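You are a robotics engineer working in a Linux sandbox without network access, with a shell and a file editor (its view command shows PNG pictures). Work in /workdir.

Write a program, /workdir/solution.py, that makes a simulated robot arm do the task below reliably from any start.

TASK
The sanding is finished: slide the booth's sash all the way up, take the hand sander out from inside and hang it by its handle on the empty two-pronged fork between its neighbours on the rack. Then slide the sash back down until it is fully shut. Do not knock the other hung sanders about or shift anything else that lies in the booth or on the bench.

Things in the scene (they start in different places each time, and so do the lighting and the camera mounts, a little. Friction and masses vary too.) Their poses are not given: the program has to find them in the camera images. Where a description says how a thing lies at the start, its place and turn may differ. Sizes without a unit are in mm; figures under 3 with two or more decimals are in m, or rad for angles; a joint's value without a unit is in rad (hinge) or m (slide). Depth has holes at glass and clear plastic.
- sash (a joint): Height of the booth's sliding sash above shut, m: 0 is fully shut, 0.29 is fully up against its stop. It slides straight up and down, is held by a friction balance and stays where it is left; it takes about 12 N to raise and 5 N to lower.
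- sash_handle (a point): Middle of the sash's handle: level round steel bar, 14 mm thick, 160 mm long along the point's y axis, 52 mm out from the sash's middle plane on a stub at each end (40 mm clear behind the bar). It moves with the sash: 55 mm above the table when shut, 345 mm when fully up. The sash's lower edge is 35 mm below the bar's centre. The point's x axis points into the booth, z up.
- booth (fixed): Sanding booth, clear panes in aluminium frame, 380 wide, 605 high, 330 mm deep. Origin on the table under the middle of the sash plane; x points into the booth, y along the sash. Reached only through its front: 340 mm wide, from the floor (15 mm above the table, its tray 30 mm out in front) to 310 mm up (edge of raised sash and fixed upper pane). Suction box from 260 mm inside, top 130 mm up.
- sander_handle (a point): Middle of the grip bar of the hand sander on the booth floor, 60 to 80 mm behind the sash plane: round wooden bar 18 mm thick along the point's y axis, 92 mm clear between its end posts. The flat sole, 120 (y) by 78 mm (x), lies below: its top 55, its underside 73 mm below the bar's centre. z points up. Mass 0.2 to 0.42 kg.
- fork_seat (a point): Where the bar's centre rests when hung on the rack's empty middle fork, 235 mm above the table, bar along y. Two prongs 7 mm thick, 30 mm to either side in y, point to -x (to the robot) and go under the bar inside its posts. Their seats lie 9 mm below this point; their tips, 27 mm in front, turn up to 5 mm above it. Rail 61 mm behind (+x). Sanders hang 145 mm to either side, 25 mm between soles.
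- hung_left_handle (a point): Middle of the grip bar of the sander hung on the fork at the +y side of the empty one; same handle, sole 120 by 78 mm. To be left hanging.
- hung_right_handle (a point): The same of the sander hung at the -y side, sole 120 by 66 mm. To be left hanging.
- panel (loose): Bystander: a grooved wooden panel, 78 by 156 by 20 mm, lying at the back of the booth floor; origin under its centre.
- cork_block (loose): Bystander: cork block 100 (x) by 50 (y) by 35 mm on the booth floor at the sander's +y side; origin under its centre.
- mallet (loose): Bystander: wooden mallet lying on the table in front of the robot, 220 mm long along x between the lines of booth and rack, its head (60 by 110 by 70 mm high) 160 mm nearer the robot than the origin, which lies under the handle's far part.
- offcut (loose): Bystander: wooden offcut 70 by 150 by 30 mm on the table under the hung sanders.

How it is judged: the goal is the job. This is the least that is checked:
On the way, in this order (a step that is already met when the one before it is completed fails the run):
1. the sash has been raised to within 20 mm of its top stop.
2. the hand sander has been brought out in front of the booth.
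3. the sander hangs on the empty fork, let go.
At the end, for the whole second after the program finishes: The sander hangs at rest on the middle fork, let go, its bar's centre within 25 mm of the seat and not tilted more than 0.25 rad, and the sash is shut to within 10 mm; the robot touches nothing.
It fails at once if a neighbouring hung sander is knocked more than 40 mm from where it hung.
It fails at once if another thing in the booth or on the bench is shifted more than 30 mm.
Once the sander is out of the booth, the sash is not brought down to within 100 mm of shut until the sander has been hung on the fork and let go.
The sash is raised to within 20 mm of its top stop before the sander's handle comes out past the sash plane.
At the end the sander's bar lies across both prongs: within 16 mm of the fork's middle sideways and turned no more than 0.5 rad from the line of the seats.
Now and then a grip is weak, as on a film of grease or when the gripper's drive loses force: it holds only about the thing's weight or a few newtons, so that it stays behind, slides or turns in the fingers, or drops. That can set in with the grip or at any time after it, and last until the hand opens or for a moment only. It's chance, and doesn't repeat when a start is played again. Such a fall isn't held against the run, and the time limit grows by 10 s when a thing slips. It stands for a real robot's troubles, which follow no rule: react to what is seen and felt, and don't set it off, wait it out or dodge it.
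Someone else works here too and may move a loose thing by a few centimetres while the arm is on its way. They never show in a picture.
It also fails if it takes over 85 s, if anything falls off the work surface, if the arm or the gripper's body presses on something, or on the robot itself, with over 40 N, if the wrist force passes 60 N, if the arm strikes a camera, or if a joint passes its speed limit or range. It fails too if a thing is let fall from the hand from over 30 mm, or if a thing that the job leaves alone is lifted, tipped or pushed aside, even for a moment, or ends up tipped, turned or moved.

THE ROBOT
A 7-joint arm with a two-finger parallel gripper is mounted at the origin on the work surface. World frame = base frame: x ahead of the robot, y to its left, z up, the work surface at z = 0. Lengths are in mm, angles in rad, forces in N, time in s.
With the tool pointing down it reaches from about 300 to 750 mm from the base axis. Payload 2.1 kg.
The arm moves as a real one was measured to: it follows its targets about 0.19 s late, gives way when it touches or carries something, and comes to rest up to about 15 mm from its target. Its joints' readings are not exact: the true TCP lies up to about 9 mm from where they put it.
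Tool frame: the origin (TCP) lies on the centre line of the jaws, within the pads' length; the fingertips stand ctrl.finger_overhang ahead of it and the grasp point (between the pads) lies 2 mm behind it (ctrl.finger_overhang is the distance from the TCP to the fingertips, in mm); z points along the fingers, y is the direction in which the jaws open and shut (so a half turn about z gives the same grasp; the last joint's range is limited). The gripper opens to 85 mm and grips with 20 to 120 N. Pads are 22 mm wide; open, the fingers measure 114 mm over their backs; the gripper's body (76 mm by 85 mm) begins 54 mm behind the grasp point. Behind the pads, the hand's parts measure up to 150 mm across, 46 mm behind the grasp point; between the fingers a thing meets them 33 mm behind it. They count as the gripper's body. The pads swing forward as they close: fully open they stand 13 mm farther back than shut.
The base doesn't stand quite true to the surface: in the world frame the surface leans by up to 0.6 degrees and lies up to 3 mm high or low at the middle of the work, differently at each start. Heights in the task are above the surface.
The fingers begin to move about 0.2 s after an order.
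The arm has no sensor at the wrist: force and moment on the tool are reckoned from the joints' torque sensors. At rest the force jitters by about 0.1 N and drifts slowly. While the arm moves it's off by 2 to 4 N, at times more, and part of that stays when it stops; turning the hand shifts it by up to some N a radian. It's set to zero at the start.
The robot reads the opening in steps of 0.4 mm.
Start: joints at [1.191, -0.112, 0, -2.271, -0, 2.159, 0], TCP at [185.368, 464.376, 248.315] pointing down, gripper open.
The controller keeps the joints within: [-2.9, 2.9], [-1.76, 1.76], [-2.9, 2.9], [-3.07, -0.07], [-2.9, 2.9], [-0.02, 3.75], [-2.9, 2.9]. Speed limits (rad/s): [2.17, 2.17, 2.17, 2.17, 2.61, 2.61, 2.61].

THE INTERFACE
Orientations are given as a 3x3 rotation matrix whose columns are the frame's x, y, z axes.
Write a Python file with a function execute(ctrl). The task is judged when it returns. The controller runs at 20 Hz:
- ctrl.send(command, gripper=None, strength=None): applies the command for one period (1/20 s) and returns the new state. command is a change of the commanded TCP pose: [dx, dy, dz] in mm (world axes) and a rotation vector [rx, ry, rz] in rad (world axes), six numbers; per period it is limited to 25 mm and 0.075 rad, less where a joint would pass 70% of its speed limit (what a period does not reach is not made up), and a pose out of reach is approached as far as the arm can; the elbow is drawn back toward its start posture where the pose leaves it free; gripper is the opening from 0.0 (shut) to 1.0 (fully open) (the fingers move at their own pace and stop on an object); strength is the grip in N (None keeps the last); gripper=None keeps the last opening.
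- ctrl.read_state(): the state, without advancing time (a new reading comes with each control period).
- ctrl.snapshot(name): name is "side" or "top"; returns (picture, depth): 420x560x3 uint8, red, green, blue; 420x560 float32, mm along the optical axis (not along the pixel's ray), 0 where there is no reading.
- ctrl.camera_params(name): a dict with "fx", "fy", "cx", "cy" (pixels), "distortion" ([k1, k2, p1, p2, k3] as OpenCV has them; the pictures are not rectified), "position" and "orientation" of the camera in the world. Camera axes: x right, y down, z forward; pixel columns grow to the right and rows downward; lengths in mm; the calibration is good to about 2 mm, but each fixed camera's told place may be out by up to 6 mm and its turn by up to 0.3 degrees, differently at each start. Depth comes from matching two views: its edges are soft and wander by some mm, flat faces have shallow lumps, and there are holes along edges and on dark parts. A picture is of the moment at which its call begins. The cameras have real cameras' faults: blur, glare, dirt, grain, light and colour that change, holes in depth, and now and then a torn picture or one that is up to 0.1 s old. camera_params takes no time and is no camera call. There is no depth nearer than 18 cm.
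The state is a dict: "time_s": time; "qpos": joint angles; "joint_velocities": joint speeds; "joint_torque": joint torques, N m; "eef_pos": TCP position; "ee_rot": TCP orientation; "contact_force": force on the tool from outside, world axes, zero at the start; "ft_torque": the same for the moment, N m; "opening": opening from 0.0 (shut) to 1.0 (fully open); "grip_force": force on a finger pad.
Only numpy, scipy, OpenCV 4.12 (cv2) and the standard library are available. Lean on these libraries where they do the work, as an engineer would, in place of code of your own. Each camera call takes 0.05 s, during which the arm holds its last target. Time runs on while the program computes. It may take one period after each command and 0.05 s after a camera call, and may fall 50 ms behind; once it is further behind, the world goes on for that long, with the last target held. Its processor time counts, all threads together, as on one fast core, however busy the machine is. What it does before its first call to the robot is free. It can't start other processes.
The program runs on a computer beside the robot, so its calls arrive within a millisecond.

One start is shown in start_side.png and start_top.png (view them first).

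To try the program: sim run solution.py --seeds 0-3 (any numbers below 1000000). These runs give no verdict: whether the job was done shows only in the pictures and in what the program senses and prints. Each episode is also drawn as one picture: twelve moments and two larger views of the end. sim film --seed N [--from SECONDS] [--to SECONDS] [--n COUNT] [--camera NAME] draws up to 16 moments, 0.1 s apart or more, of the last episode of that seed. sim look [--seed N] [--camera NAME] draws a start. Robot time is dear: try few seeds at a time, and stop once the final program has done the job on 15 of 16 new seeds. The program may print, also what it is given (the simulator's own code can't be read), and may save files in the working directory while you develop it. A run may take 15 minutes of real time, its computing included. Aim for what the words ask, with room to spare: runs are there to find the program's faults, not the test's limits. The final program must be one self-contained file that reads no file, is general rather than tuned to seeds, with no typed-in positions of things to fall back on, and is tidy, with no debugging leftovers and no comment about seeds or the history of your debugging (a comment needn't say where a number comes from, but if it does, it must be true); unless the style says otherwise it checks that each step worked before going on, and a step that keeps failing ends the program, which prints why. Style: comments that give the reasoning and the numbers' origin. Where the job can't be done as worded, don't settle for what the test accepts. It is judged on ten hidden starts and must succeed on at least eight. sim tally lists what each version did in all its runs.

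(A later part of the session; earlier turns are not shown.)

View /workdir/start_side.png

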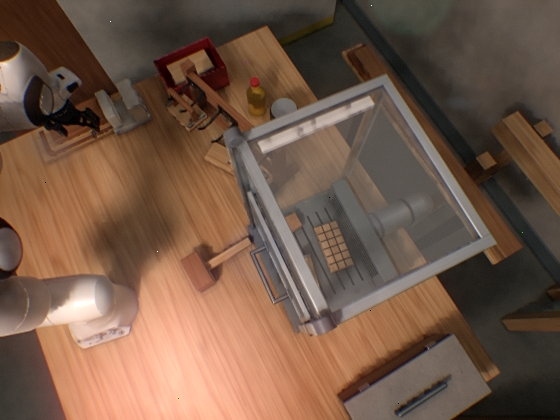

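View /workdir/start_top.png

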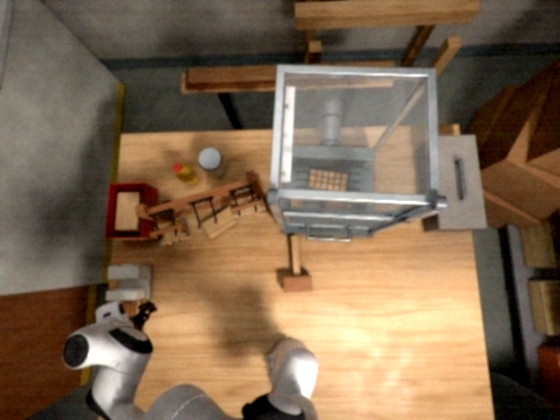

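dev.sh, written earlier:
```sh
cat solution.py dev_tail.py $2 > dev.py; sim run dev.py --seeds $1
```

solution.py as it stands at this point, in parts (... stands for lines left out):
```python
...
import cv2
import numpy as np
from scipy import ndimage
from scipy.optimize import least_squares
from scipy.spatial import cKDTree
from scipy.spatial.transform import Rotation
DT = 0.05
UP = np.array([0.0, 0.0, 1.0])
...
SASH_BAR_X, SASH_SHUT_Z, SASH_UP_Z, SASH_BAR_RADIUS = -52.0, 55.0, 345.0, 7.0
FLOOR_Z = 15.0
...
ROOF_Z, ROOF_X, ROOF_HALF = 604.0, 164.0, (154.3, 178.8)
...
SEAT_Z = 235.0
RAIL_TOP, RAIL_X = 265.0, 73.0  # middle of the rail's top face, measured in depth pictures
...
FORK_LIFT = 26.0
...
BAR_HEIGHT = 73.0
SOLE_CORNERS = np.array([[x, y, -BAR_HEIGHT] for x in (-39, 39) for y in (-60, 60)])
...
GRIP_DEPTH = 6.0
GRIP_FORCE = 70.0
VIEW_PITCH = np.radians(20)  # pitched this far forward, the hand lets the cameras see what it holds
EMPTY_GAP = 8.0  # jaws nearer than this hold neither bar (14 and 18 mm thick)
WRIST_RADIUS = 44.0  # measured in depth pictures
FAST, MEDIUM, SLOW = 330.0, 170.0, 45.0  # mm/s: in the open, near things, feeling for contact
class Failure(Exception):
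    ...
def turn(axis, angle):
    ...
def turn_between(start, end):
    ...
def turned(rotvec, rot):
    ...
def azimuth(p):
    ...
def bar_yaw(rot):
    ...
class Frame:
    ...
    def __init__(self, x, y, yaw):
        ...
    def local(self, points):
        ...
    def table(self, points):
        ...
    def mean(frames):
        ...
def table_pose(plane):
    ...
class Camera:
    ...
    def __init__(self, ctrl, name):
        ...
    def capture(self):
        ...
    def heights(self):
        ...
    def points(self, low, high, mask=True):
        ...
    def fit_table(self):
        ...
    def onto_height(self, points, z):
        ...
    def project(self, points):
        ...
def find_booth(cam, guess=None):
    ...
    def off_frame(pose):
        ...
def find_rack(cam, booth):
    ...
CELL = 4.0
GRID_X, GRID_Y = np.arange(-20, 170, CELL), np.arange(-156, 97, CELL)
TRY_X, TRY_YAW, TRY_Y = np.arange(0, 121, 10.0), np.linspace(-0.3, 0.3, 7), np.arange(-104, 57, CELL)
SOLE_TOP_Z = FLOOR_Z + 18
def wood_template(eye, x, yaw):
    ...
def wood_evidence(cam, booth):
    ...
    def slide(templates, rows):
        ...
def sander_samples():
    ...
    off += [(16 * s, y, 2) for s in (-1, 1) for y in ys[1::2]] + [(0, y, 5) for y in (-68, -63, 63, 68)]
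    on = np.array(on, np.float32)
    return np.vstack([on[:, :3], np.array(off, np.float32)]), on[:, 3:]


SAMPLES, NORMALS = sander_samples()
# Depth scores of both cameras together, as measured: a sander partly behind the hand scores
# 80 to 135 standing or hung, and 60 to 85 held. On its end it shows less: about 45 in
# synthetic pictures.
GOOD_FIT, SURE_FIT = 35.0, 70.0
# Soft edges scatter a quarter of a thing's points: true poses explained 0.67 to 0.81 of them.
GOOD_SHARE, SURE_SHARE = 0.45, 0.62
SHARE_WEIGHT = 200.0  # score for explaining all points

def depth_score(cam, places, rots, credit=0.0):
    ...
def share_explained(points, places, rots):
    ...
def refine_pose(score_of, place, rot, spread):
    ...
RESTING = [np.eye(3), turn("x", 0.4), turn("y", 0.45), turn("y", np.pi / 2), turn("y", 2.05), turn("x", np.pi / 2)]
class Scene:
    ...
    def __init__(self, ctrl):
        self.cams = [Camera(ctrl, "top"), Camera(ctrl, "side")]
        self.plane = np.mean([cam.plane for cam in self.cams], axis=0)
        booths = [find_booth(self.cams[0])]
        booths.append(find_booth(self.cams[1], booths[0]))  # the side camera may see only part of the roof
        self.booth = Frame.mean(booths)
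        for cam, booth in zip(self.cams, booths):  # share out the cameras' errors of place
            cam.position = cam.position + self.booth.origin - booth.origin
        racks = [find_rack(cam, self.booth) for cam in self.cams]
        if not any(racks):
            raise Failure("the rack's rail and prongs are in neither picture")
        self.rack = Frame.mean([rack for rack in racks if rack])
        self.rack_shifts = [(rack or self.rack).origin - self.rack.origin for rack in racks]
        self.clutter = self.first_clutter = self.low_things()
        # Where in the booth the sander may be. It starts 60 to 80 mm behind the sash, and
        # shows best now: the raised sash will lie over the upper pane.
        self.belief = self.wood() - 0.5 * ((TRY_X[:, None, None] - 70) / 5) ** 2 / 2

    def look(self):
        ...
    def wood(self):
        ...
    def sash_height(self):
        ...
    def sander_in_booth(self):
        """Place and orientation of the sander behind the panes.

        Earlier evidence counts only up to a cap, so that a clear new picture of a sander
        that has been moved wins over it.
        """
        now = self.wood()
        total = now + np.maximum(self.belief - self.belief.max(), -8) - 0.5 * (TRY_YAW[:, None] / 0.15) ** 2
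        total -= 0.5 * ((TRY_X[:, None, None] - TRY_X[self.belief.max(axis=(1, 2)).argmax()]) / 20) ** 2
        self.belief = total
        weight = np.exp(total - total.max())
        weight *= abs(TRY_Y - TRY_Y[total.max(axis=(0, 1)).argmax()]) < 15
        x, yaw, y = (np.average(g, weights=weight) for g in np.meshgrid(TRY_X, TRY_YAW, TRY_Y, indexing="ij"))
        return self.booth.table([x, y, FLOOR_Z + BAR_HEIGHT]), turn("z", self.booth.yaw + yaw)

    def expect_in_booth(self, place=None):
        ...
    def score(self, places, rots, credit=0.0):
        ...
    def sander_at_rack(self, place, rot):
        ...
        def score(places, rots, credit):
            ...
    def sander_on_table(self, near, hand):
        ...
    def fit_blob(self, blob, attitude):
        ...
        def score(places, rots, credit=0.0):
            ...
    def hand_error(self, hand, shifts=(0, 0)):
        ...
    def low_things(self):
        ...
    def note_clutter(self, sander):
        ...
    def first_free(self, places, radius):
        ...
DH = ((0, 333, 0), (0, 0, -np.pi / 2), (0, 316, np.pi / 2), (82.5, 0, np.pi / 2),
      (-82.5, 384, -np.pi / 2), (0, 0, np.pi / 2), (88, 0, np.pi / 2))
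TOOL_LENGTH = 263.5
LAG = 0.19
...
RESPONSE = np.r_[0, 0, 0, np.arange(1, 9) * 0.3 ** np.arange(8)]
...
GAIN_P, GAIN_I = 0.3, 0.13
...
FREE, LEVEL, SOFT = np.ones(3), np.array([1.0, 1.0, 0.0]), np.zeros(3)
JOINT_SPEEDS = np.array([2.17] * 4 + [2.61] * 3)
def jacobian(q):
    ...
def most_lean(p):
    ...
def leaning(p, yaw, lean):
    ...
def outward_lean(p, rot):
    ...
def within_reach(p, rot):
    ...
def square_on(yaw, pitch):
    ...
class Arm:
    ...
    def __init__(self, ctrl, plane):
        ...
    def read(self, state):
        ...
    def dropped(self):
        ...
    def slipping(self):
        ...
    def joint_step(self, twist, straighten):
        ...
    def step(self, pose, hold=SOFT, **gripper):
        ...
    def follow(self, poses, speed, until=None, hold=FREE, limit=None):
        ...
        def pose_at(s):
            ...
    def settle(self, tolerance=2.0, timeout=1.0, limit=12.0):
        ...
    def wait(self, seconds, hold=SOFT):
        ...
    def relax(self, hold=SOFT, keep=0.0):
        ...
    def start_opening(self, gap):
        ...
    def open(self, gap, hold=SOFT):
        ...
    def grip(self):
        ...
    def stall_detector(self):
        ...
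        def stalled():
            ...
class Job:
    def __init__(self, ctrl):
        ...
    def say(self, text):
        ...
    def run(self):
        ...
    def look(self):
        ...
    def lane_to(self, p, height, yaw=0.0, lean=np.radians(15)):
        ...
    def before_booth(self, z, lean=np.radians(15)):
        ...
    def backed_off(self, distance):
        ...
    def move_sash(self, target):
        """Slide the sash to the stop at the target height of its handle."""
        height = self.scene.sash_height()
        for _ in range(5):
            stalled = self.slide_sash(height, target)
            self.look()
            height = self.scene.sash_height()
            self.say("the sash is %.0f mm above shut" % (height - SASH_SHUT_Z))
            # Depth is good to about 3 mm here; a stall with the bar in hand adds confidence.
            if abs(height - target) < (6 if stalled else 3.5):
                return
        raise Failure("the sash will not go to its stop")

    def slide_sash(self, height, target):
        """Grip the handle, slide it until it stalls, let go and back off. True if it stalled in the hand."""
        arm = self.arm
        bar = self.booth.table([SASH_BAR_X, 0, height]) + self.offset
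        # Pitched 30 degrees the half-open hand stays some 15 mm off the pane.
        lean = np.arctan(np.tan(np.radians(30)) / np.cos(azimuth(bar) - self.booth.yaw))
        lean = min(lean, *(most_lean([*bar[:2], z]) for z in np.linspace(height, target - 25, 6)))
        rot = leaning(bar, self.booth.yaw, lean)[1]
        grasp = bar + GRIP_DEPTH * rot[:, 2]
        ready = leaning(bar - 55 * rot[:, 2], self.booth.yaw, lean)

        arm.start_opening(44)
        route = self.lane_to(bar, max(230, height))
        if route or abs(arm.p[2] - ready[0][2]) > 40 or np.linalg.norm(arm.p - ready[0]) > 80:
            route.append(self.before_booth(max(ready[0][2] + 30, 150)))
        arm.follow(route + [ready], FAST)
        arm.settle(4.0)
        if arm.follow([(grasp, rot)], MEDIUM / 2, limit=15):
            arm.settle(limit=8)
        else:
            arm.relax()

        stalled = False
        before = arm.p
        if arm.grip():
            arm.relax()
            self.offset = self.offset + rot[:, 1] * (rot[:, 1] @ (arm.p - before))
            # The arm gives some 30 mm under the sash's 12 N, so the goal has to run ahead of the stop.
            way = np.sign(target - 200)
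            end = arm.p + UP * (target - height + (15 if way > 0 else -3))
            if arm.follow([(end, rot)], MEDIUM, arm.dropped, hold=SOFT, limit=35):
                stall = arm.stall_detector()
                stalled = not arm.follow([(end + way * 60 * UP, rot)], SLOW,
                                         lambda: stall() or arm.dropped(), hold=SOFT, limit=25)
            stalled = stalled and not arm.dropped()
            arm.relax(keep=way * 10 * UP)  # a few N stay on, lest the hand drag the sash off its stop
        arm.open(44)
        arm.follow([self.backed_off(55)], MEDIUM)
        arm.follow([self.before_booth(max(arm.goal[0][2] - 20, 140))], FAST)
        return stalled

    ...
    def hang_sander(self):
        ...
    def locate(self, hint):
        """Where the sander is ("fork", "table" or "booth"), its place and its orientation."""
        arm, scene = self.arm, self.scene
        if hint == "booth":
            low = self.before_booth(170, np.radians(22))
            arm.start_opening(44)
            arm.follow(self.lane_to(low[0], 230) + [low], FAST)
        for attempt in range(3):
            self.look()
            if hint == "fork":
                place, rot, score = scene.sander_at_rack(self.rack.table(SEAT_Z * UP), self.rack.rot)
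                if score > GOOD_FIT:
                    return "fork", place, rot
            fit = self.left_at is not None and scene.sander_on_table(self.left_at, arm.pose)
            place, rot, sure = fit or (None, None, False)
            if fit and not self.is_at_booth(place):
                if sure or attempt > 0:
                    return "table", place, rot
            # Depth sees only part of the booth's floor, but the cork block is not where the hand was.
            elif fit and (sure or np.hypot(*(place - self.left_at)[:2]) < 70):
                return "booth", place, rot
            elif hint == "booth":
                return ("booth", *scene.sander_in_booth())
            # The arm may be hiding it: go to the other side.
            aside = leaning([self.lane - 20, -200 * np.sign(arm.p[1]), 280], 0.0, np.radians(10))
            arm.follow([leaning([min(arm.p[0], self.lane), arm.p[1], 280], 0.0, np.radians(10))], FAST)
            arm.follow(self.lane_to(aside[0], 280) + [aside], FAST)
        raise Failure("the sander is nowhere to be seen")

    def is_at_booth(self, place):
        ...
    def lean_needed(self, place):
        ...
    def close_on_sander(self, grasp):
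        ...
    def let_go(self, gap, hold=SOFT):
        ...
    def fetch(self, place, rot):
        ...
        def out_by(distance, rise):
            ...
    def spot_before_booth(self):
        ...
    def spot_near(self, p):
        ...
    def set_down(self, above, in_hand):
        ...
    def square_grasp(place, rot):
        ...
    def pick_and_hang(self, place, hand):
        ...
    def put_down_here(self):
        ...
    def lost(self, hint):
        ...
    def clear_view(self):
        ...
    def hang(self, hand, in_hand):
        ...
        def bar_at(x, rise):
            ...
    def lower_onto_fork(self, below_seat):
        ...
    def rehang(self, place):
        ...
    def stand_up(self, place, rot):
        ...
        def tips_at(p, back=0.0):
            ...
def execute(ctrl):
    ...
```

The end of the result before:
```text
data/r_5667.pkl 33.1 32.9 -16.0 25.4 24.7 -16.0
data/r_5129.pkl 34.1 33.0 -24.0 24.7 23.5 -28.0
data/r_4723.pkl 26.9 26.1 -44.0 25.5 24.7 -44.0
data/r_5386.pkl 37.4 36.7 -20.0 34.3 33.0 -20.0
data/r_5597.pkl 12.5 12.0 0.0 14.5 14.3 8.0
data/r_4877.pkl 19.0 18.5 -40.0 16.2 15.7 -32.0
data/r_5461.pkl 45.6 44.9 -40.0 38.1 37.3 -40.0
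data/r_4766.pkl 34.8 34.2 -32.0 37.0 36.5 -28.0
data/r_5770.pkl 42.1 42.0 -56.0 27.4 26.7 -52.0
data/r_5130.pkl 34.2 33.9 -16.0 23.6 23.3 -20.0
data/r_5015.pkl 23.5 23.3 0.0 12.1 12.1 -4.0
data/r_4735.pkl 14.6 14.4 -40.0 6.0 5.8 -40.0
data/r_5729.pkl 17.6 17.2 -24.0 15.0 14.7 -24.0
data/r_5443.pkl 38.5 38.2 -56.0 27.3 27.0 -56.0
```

```bash
cd /workdir && python3 - <<'E'
exec(open('ed.py').read())
rep('"""Place and orientation of the sander behind the panes.\n','"""Place and orientation of the sander behind the panes, or None if it does not show.\n')
rep("""        self.belief = total
        weight = np.exp(total - total.max())
        weight *= abs(TRY_Y - TRY_Y[total.max(axis=(0, 1)).argmax()]) < 15
""","""        self.belief = total
        along = total.max(axis=(0, 1))
        if np.ptp(along) < 3:  # measured: a sander stands out by 6 to 45 in one look
            return None
        weight = np.exp(total - total.max()) * (abs(TRY_Y - TRY_Y[along.argmax()]) < 15)
""")
rep("""                return ("booth", *scene.sander_in_booth())
""","""                pose = scene.sander_in_booth()
                if pose:
                    return ("booth", *pose)
""")
rep("(TRY_X[:, None, None] - 70) / 5) ** 2 / 2","(TRY_X[:, None, None] - 70) / 7) ** 2")
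save()
E
(cat hk.py; cat <<'E'
def HOOK(j):
    S={}
    def up(a,nm): return 'slide_sash' in nm and 10<a.gap<20 and a.p[2]>150
    def down(a,nm): return 'slide_sash' in nm and 10<a.gap<20 and a.p[2]<170 and a.state['time_s']>35
    drop_when(j,up,12); drop_when(j,down,12)
E
) > h5.py; bash dev.sh 15 h5.py
```

```text
seed 15: stopped at 51.08 s: the arm or the gripper's body pressed on something with over 40 N (gripper body on sash_c6) (51.08 s, 0.07 s of it while the program computed)
  peaks (forces smoothed over 0.04 s; joint_speed as a share of its limit): {'wrist_N': 25.12, 'joint_speed': 0.6}
  printed:
    booth [587.73 191.47   0.  ] rack [ 469.4  -261.83    0.  ]
       FORCED DROP at 6.6167 [548.73 195.63 156.03]
     10.3 s: the sash is 140 mm above shut
     19.2 s: the sash is 290 mm above shut
     20.9 s: fetching the sander from [666. 189.  88.]
           table fit (array([466.91, 266.17,  73.83]), array([-0.02,  0.02,  0.34]), np.True_)
     31.1 s: picking the sander up at [467. 266.  74.]
           rack fit [-88.54  16.68 257.82] [-0.01  0.02 -0.01] 85
     38.1 s: in the hand the bar is -11 mm off centre and turned 0.01 rad
           rack fit [ -0.9    1.06 233.25] [ 0.01 -0.03  0.01] 121
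     43.9 s: the sander hangs [-1.  1. -2.] mm from the seat
       FORCED DROP at 50.1167 [546.82 197.21 169.73]
seed 15 drawn, picture: /workdir/pics/film_59_15.png
1 run
```

```bash
cd /workdir && sim film --seed 15 --from 49.6 --to 51.1 --n 16 --camera side
```

View /workdir/pics/part_4_15.png

```text
picture: /workdir/pics/part_4_15.png
```

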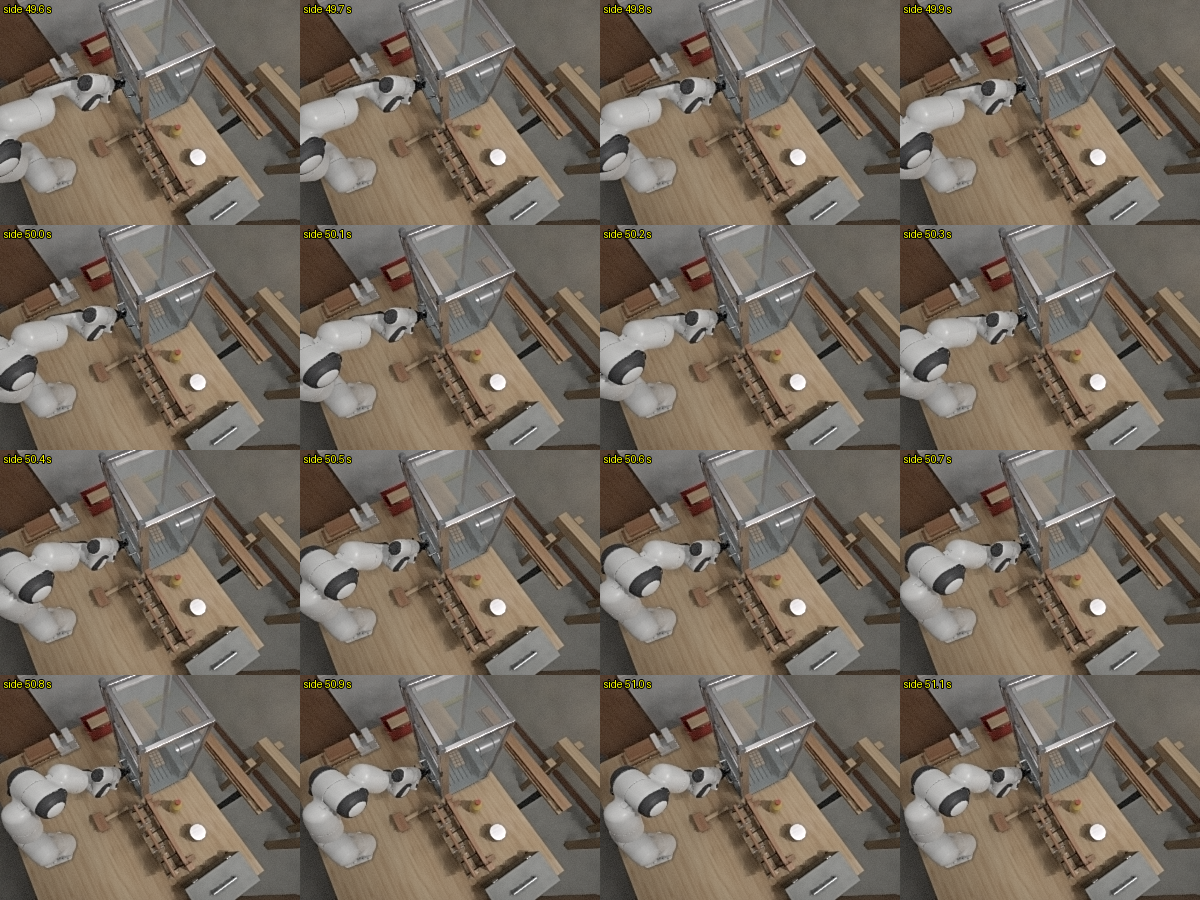

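```bash
cd /workdir && python3 - <<'E'
import pickle,glob,os,numpy as np,re
from solution import *
for f in sorted(glob.glob('data/r_*.pkl'),key=os.path.getmtime):
    o=pickle.load(open(f,'rb')); L=o['log']
    sel=[l for l in L if (lambda n: len(n)>1 and n[0].startswith('follow') and n[1].startswith('slide_sash'))([x for x in l[0] if not x.startswith('step')]) and 8<85*l[2]['opening']<17]
    for part in ([l for l in sel if l[2]['time_s']<20],[l for l in sel if l[2]['time_s']>20]):
        g=np.array([l[2]['grip_force'] for l in part]); p=np.array([85*l[2]['opening'] for l in part]); print(f[-8:-4],len(g),'%.0f..%.0f gap %.1f..%.1f'%(g.min(),g.max(),p.min(),p.max()),end='   ')
    print()
E
```

```text
5667 58 68..72 gap 11.8..11.8   5667 51 68..70 gap 12.2..12.2   
5129 49 68..71 gap 12.2..12.2   5129 52 68..70 gap 12.2..12.2   
4723 47 68..70 gap 12.2..12.2   4723 51 68..70 gap 12.2..12.2   
5386 52 68..71 gap 11.8..11.8   5386 52 68..70 gap 12.2..12.2   
5597 55 68..70 gap 11.8..12.2   5597 52 68..70 gap 11.8..11.8   
4877 60 68..72 gap 11.8..12.2   4877 52 68..70 gap 11.8..11.8   
5461 55 68..72 gap 12.2..12.2   5461 51 68..70 gap 12.2..12.2   
4766 48 68..71 gap 11.8..12.2   4766 52 68..70 gap 11.8..11.8   
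5770 55 68..69 gap 12.2..12.2   5770 52 68..70 gap 12.2..12.2   
5130 43 68..68 gap 11.8..12.2   5130 52 68..70 gap 12.2..12.2   
5015 47 68..71 gap 11.8..12.2   5015 46 68..74 gap 11.8..12.2   
4735 48 68..69 gap 12.2..12.2   4735 51 68..70 gap 12.2..12.2   
5729 51 68..71 gap 11.8..11.8   5729 52 68..70 gap 11.8..11.8   
5443 49 68..69 gap 11.8..12.2   5443 49 68..70 gap 12.2..12.2
```

```bash
cd /workdir && python3 - <<'E'
exec(open('ed.py').read())
between("            if arm.follow([(end, rot)], MEDIUM, arm.dropped, hold=SOFT, limit=35):","        arm.follow([self.before_booth(max(arm.goal[0][2] - 20",'''            if arm.follow([(end, rot)], MEDIUM, arm.slipping, hold=SOFT, limit=35):
                stall = arm.stall_detector()
                stalled = not arm.follow([(end + way * 60 * UP, rot)], SLOW,
                                         lambda: stall() or arm.slipping(), hold=SOFT, limit=25)
            if arm.slipping():
                # Open at once: a bar that slides in behind the pads would be pinched when the grip returns.
                self.say("the sash handle slips")
                stalled = False
                arm.start_opening(44)
            arm.relax(keep=way * 10 * UP)  # a few N stay on, lest the hand drag the sash off its stop
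        arm.open(44)
        arm.follow([self.backed_off(55 if stalled else 75)], MEDIUM)
''')
save()
E
sed -i 's/; drop_when(j,down,12)/; drop_when(j,down,12)/' h5.py; bash dev.sh 15 h5.py
```

```text
seed 15: ran (60.03 s, 0.13 s of it while the program computed)
  peaks (forces smoothed over 0.04 s; joint_speed as a share of its limit): {'wrist_N': 25.02, 'joint_speed': 0.6}
  printed:
    booth [587.73 191.47   0.  ] rack [ 469.4  -261.83    0.  ]
       FORCED DROP at 6.625 [548.73 195.63 156.03]
      6.9 s: the sash handle slips
      9.3 s: the sash is 141 mm above shut
     17.5 s: the sash is 290 mm above shut
     19.2 s: fetching the sander from [666. 189.  88.]
           table fit (array([470.31, 292.69,  72.48]), array([-0.01,  0.03,  0.38]), np.True_)
     29.3 s: picking the sander up at [470. 293.  72.]
           rack fit [-89.2   14.39 259.01] [ 0.    0.01 -0.01] 91
     36.4 s: in the hand the bar is -9 mm off centre and turned 0.02 rad
           rack fit [  0.57   3.72 234.97] [-0.   -0.02  0.  ] 127
     42.2 s: the sander hangs [ 1.  4. -0.] mm from the seat
       FORCED DROP at 48.5333 [546.82 197.2  169.57]
     48.8 s: the sash handle slips
     51.0 s: the sash is 67 mm above shut
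     58.7 s: the sash is -2 mm above shut
    offset [ 8.74 -0.62  5.06] qmin [-0.6  -0.85 -0.57 -2.91 -0.43  2.05  0.  ] qmax [ 1.19  0.6   0.42 -2.18  0.25  3.63  2.16]
    file 5877
seed 15 drawn, picture: /workdir/pics/film_60_15.png
1 run
```

```bash
cd /workdir && sed -i 's/# 80 to 135 standing or hung, and 60 to 85 held. On its end it shows less: about 45 in/# 80 to 135 standing or hung, and 60 to 90 held. On its end it shows less: about 45 in/' solution.py && python3 -m pyflakes solution.py; sim run solution.py --seeds 100-103
```

```text
seed 100: ran (48.35 s)
  peaks (forces smoothed over 0.04 s; joint_speed as a share of its limit): {'wrist_N': 24.73, 'joint_speed': 0.53}
  printed:
     12.2 s: the sash is 291 mm above shut
     13.8 s: fetching the sander from [617. 288.  88.]
     23.8 s: picking the sander up at [399. 287.  73.]
     30.6 s: in the hand the bar is -8 mm off centre and turned 0.03 rad
     36.5 s: the sander hangs [ 1.  2. -0.] mm from the seat
     47.0 s: the sash is -2 mm above shut
seed 101: ran (49.0 s, 0.05 s of it while the program computed)
  peaks (forces smoothed over 0.04 s; joint_speed as a share of its limit): {'wrist_N': 24.94, 'joint_speed': 0.5}
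  printed:
     12.7 s: the sash is 290 mm above shut
     14.4 s: fetching the sander from [ 607. -303.   88.]
     24.2 s: picking the sander up at [ 416. -342.   73.]
     31.4 s: in the hand the bar is 1 mm off centre and turned 0.01 rad
     37.4 s: the sander hangs [-2. -3. -1.] mm from the seat
     47.7 s: the sash is -1 mm above shut
seed 102: ran (48.66 s, 0.06 s of it while the program computed)
  peaks (forces smoothed over 0.04 s; joint_speed as a share of its limit): {'wrist_N': 26.13, 'joint_speed': 0.53}
  printed:
     11.8 s: the sash is 291 mm above shut
     13.6 s: fetching the sander from [538. 254.  88.]
     23.6 s: picking the sander up at [351. 286.  73.]
     31.0 s: in the hand the bar is -9 mm off centre and turned 0.03 rad
     36.7 s: the sander hangs [2. 4. 0.] mm from the seat
     47.4 s: the sash is -3 mm above shut
seed 103: ran (49.1 s, 0.1 s of it while the program computed)
  peaks (forces smoothed over 0.04 s; joint_speed as a share of its limit): {'wrist_N': 24.09, 'joint_speed': 0.52}
  printed:
     12.8 s: the sash is 290 mm above shut
     14.6 s: fetching the sander from [ 615. -249.   88.]
     24.2 s: picking the sander up at [ 424. -314.   72.]
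     31.8 s: in the hand the bar is 11 mm off centre and turned 0.01 rad
     37.8 s: the sander hangs [-3. -4. -2.] mm from the seat
     47.8 s: the sash is -1 mm above shut
seed 100 drawn, picture: /workdir/pics/film_64_100.png
seed 101 drawn, picture: /workdir/pics/film_64_101.png
seed 102 drawn, picture: /workdir/pics/film_64_102.png
seed 103 drawn, picture: /workdir/pics/film_64_103.png
4 run
```

```bash
cd /workdir && sim run solution.py --seeds 104-107; sim tally | tail -2
```

View /workdir/pics/film_64_102.png

```text
seed 104: ran (47.5 s, 0.05 s of it while the program computed)
  peaks (forces smoothed over 0.04 s; joint_speed as a share of its limit): {'wrist_N': 25.7, 'joint_speed': 0.53}
  printed:
     11.6 s: the sash is 290 mm above shut
     13.3 s: fetching the sander from [551. 215.  88.]
     23.3 s: picking the sander up at [347. 262.  73.]
     30.2 s: in the hand the bar is -6 mm off centre and turned 0.06 rad
     36.0 s: the sander hangs [-0. -2. -1.] mm from the seat
     46.2 s: the sash is -1 mm above shut
seed 105: ran (47.4 s)
  peaks (forces smoothed over 0.04 s; joint_speed as a share of its limit): {'wrist_N': 22.04, 'joint_speed': 0.58}
  printed:
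     11.3 s: the sash is 290 mm above shut
     13.1 s: fetching the sander from [604. 209.  88.]
     23.1 s: picking the sander up at [398. 312.  73.]
     30.2 s: in the hand the bar is -7 mm off centre and turned 0.03 rad
     35.9 s: the sander hangs [-2.  2. -2.] mm from the seat
     46.1 s: the sash is -2 mm above shut
seed 106: ran (49.91 s, 0.06 s of it while the program computed)
  peaks (forces smoothed over 0.04 s; joint_speed as a share of its limit): {'wrist_N': 26.72, 'joint_speed': 0.51}
  printed:
     13.2 s: the sash is 290 mm above shut
     14.9 s: fetching the sander from [ 550. -367.   88.]
     25.1 s: picking the sander up at [ 346. -220.   73.]
     32.4 s: in the hand the bar is 2 mm off centre and turned 0.03 rad
     38.4 s: the sander hangs [-0. -3. -1.] mm from the seat
     48.6 s: the sash is -1 mm above shut
seed 107: ran (47.95 s, 0.05 s of it while the program computed)
  peaks (forces smoothed over 0.04 s; joint_speed as a share of its limit): {'wrist_N': 25.94, 'joint_speed': 0.61}
  printed:
     11.1 s: the sash is 290 mm above shut
     12.9 s: fetching the sander from [570.  72.  88.]
     23.4 s: picking the sander up at [359. 249.  73.]
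     30.7 s: in the hand the bar is -12 mm off centre and turned 0.07 rad
     36.6 s: the sander hangs [ 0.  4. -1.] mm from the seat
     46.6 s: the sash is -2 mm above shut
seed 104 drawn, picture: /workdir/pics/film_68_104.png
seed 105 drawn, picture: /workdir/pics/film_68_105.png
seed 106 drawn, picture: /workdir/pics/film_68_106.png
seed 107 drawn, picture: /workdir/pics/film_68_107.png
4 run
version 20, dev.py: 1 runs, on seeds 15; peak wrist force 25 N, highest fall 0 mm, largest shift of a thing to be left alone 0 mm
version 21, solution.py as it stands: 8 runs, on seeds 100-107; peak wrist force 27 N, highest fall 0 mm, largest shift of a thing to be left alone 0 mm
```

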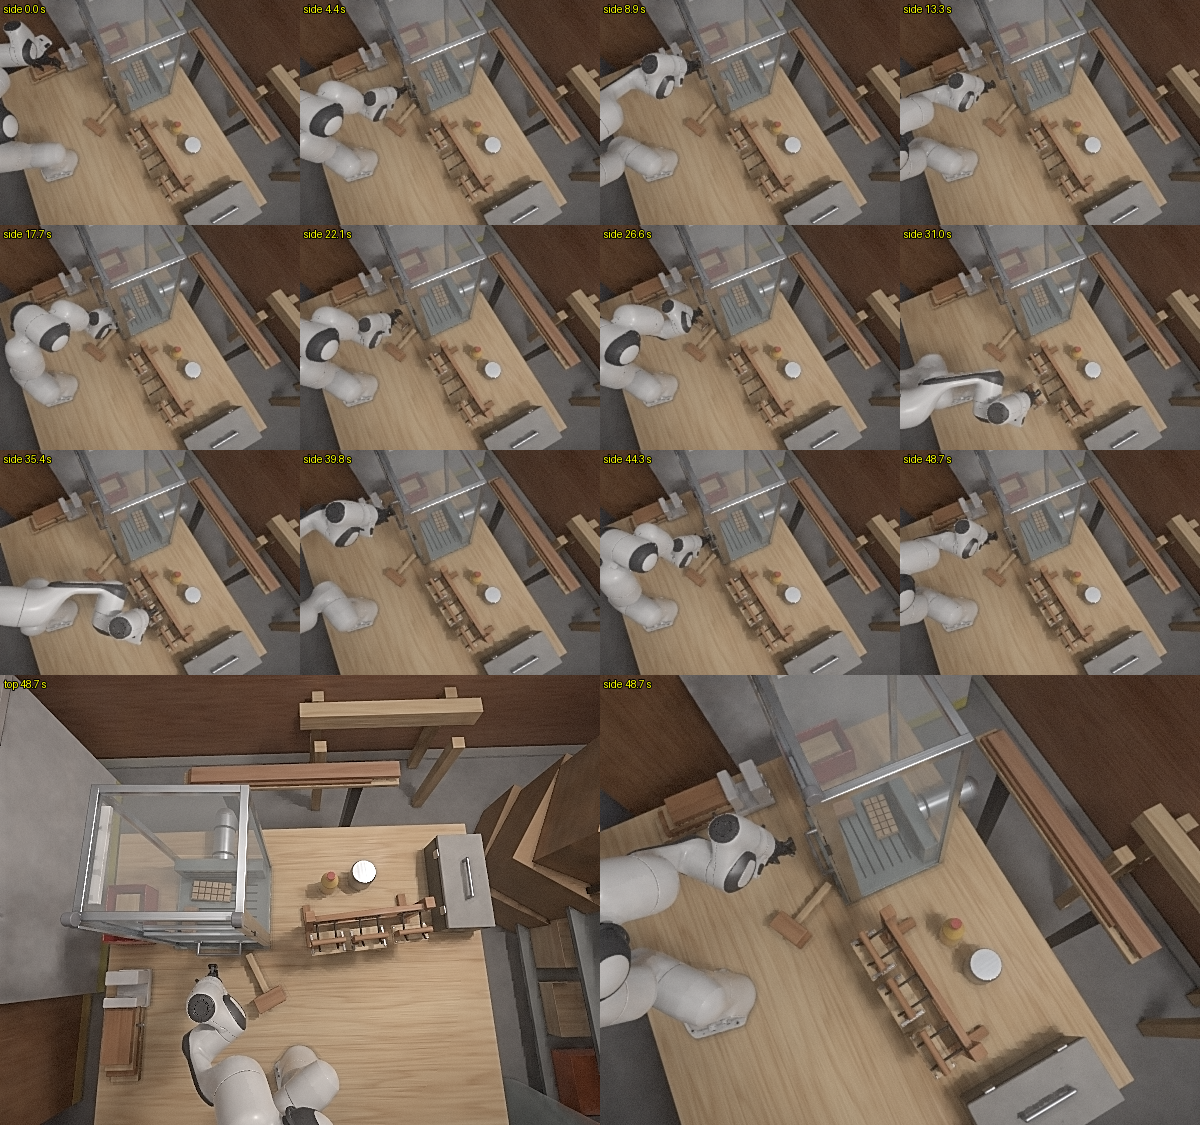

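```bash
cd /workdir && sim run solution.py --seeds 108-111; sim tally | tail -1
```

```text
seed 108: ran (46.95 s, 0.1 s of it while the program computed)
  peaks (forces smoothed over 0.04 s; joint_speed as a share of its limit): {'wrist_N': 21.6, 'joint_speed': 0.59}
  printed:
     10.8 s: the sash is 289 mm above shut
     12.6 s: fetching the sander from [615. 132.  88.]
     22.6 s: picking the sander up at [422. 260.  73.]
     30.0 s: in the hand the bar is -9 mm off centre and turned 0.02 rad
     35.9 s: the sander hangs [ 0.  2. -1.] mm from the seat
     45.6 s: the sash is -2 mm above shut
seed 109: ran (54.45 s, 0.1 s of it while the program computed)
  peaks (forces smoothed over 0.04 s; joint_speed as a share of its limit): {'wrist_N': 24.97, 'joint_speed': 0.51}
  printed:
     12.1 s: the sash is 290 mm above shut
     13.8 s: fetching the sander from [ 655. -220.   88.]
     23.6 s: picking the sander up at [ 440. -249.   75.]
     27.1 s: the grip is weak
     27.6 s: the sander is not held
     30.4 s: picking the sander up at [ 442. -249.   74.]
     37.7 s: in the hand the bar is 4 mm off centre and turned 0.01 rad
     43.5 s: the sander hangs [ 0. -5. -2.] mm from the seat
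     53.1 s: the sash is -1 mm above shut
seed 110: ran (48.53 s, 0.12 s of it while the program computed)
  peaks (forces smoothed over 0.04 s; joint_speed as a share of its limit): {'wrist_N': 24.09, 'joint_speed': 0.51}
  printed:
     12.2 s: the sash is 290 mm above shut
     14.2 s: fetching the sander from [ 646. -230.   88.]
     23.9 s: picking the sander up at [ 448. -254.   72.]
     31.0 s: in the hand the bar is 4 mm off centre and turned 0.01 rad
     37.2 s: the sander hangs [-1. -5. -3.] mm from the seat
     47.2 s: the sash is -1 mm above shut
seed 111: ran (47.68 s, 0.12 s of it while the program computed)
  peaks (forces smoothed over 0.04 s; joint_speed as a share of its limit): {'wrist_N': 25.05, 'joint_speed': 0.58}
  printed:
     11.1 s: the sash is 290 mm above shut
     12.8 s: fetching the sander from [646. 219.  88.]
     22.6 s: picking the sander up at [463. 344.  74.]
     30.0 s: in the hand the bar is -10 mm off centre and turned 0.03 rad
     35.9 s: the sander hangs [ 1.  4. -2.] mm from the seat
     46.4 s: the sash is -2 mm above shut
seed 108 drawn, picture: /workdir/pics/film_72_108.png
seed 109 drawn, picture: /workdir/pics/film_72_109.png
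seed 110 drawn, picture: /workdir/pics/film_72_110.png
seed 111 drawn, picture: /workdir/pics/film_72_111.png
4 run
version 21, solution.py as it stands: 12 runs, on seeds 100-111; peak wrist force 27 N, highest fall 0 mm, largest shift of a thing to be left alone 0 mm
```

```bash
cd /workdir && sim run solution.py --seeds 112-115; sim tally | tail -10; python3 - <<'E'
import cv2,glob,numpy as np
ims=[]
for s in range(100,116):
    im=cv2.imread(glob.glob('/workdir/pics/film_*_%d.png'%s)[0])[675:,:600][60:340,40:560].copy(); cv2.putText(im,str(s),(5,20),0,.7,(0,255,255),2); ims.append(im)
cv2.imwrite('/workdir/pics/ends.png',np.vstack([np.hstack(ims[i:i+4]) for i in range(0,16,4)]))
E
```

View /workdir/pics/ends.png

```text
seed 112: ran (48.95 s)
  peaks (forces smoothed over 0.04 s; joint_speed as a share of its limit): {'wrist_N': 26.05, 'joint_speed': 0.52}
  printed:
     11.9 s: the sash is 290 mm above shut
     13.7 s: fetching the sander from [561. 327.  88.]
     23.8 s: picking the sander up at [350. 257.  74.]
     31.1 s: in the hand the bar is -13 mm off centre and turned 0.03 rad
     37.0 s: the sander hangs [-3.  2. -1.] mm from the seat
     47.6 s: the sash is -2 mm above shut
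seed 113: ran (56.55 s, 0.75 s of it while the program computed)
  peaks (forces smoothed over 0.04 s; joint_speed as a share of its limit): {'wrist_N': 26.11, 'joint_speed': 0.6}
  printed:
     11.2 s: the sash is 291 mm above shut
     13.0 s: fetching the sander from [601. 170.  88.]
     17.3 s: the sander is not held
     21.4 s: fetching the sander from [617. 163.  88.]
     32.6 s: picking the sander up at [389. 316.  73.]
     39.6 s: in the hand the bar is -0 mm off centre and turned 0.00 rad
     45.4 s: the sander hangs [-0.  5. -1.] mm from the seat
     55.2 s: the sash is -3 mm above shut
seed 114: ran (47.75 s, 0.1 s of it while the program computed)
  peaks (forces smoothed over 0.04 s; joint_speed as a share of its limit): {'wrist_N': 23.63, 'joint_speed': 0.52}
  printed:
     12.5 s: the sash is 290 mm above shut
     14.2 s: fetching the sander from [ 660. -264.   88.]
     23.3 s: picking the sander up at [ 477. -290.   74.]
     30.2 s: in the hand the bar is -0 mm off centre and turned 0.03 rad
     36.2 s: the sander hangs [-1. -0. -1.] mm from the seat
     46.5 s: the sash is -0 mm above shut
seed 115: ran (50.96 s, 0.06 s of it while the program computed)
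  peaks (forces smoothed over 0.04 s; joint_speed as a share of its limit): {'wrist_N': 27.05, 'joint_speed': 0.62}
  printed:
     13.1 s: the sash is 290 mm above shut
     14.9 s: fetching the sander from [ 519. -363.   88.]
     25.1 s: picking the sander up at [ 306. -223.   73.]
     32.8 s: in the hand the bar is 1 mm off centre and turned 0.05 rad
     38.9 s: the sander hangs [-1.  0. -2.] mm from the seat
     49.7 s: the sash is -1 mm above shut
seed 112 drawn, picture: /workdir/pics/film_76_112.png
seed 113 drawn, picture: /workdir/pics/film_76_113.png
seed 114 drawn, picture: /workdir/pics/film_76_114.png
seed 115 drawn, picture: /workdir/pics/film_76_115.png
4 run
version 12, dev.py: 6 runs, on seeds 5-10; peak wrist force 26 N, highest fall 0 mm, largest shift of a thing to be left alone 0 mm
version 13, dev.py: 2 runs, on seeds 11-12; peak wrist force 40 N, highest fall 32 mm, largest shift of a thing to be left alone 53 mm
version 14, dev.py: 2 runs, on seeds 11-12; peak wrist force 25 N, highest fall 123 mm, largest shift of a thing to be left alone 0 mm
version 15, dev.py: 2 runs, on seeds 13-14; peak wrist force 26 N, highest fall 0 mm, largest shift of a thing to be left alone 0 mm
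version 16, dev.py: 2 runs, on seeds 7,14; peak wrist force 25 N, highest fall 0 mm, largest shift of a thing to be left alone 0 mm
version 17, dev.py: 2 runs, on seeds 5,14; peak wrist force 26 N, highest fall 6 mm, largest shift of a thing to be left alone 0 mm
version 18, dev.py: 2 runs, on seeds 11,14; peak wrist force 25 N, highest fall 114 mm, largest shift of a thing to be left alone 1 mm
version 19, dev.py: 1 runs, on seeds 15; peak wrist force 25 N, highest fall 0 mm, largest shift of a thing to be left alone 0 mm
version 20, dev.py: 1 runs, on seeds 15; peak wrist force 25 N, highest fall 0 mm, largest shift of a thing to be left alone 0 mm
version 21, solution.py as it stands: 16 runs, on seeds 100-115; peak wrist force 27 N, highest fall 0 mm, largest shift of a thing to be left alone 0 mm
```

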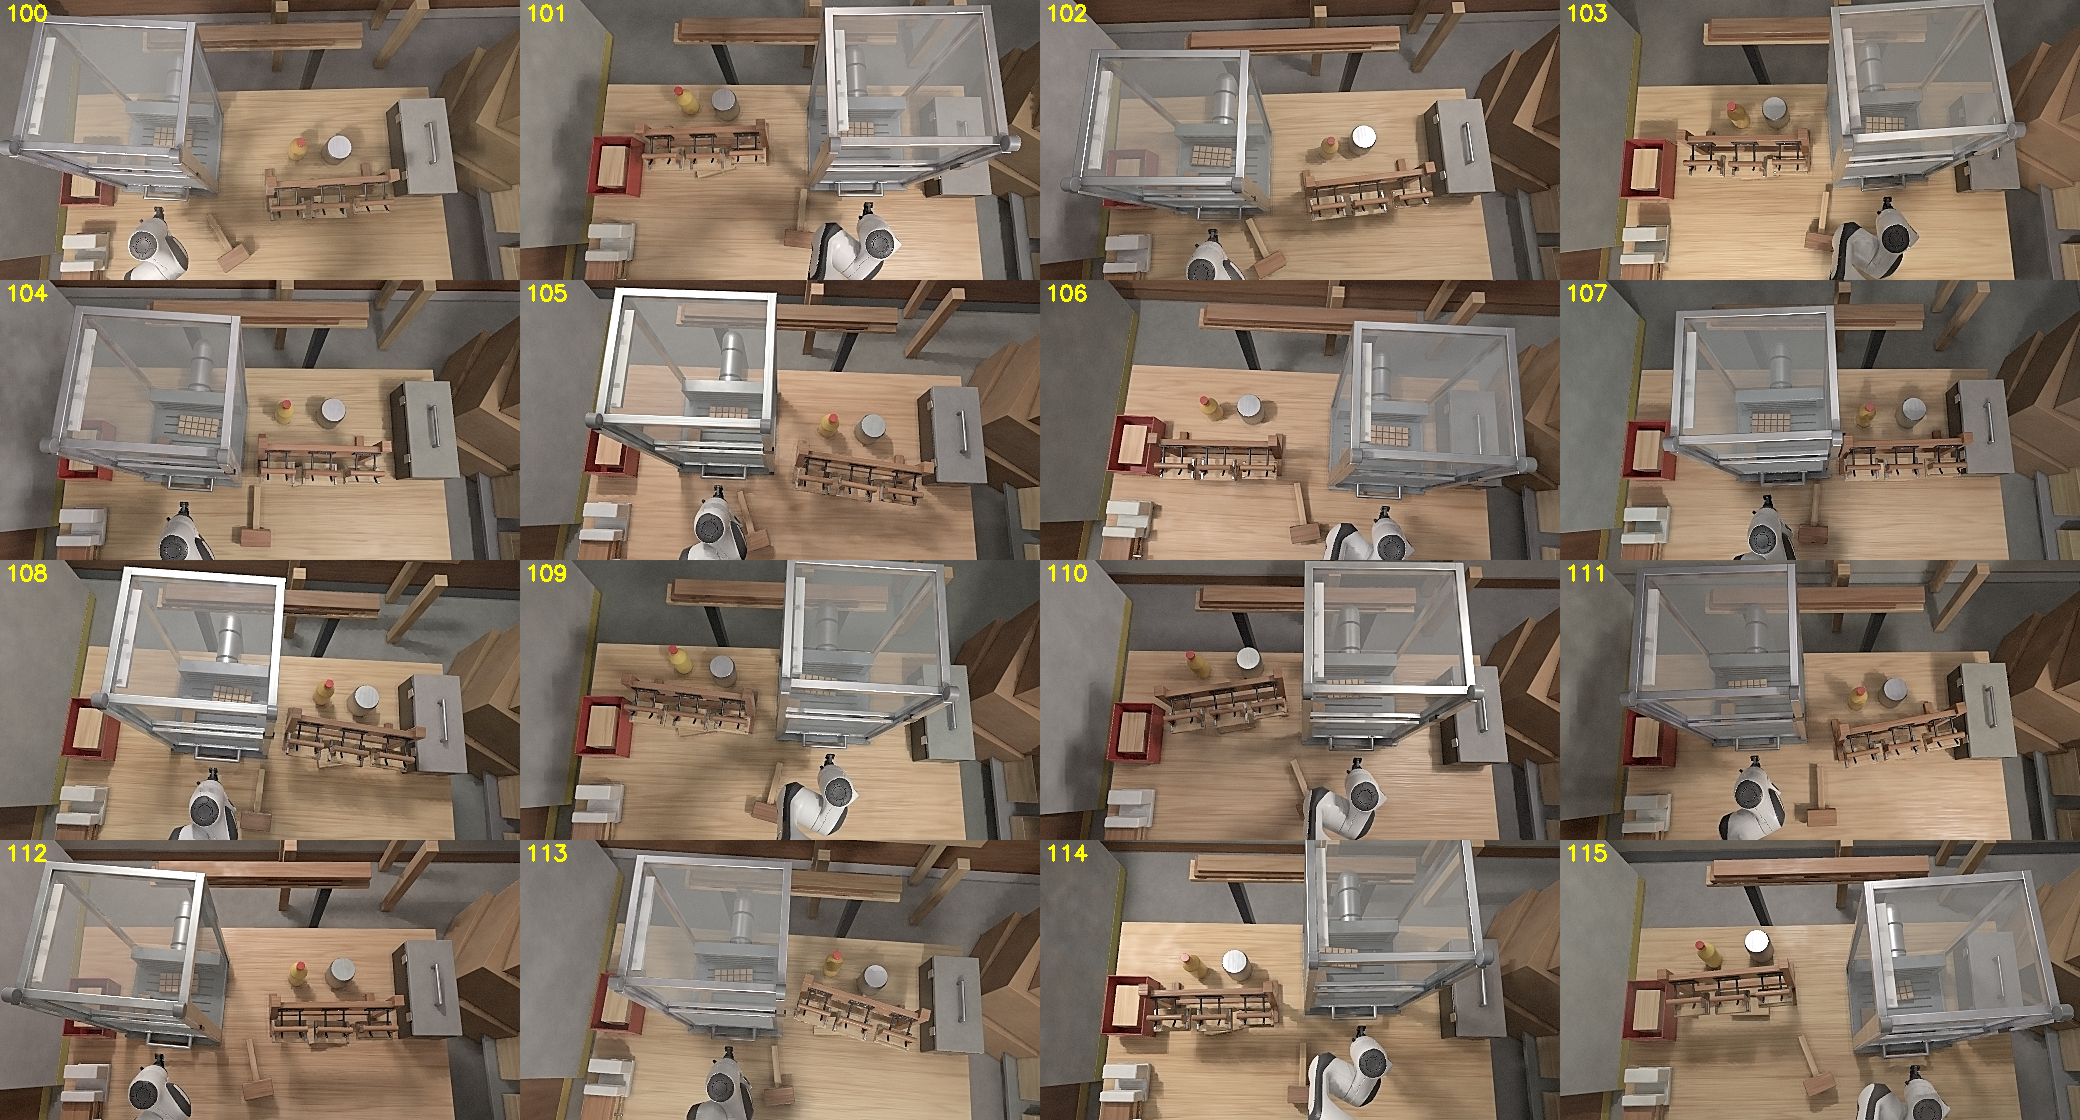

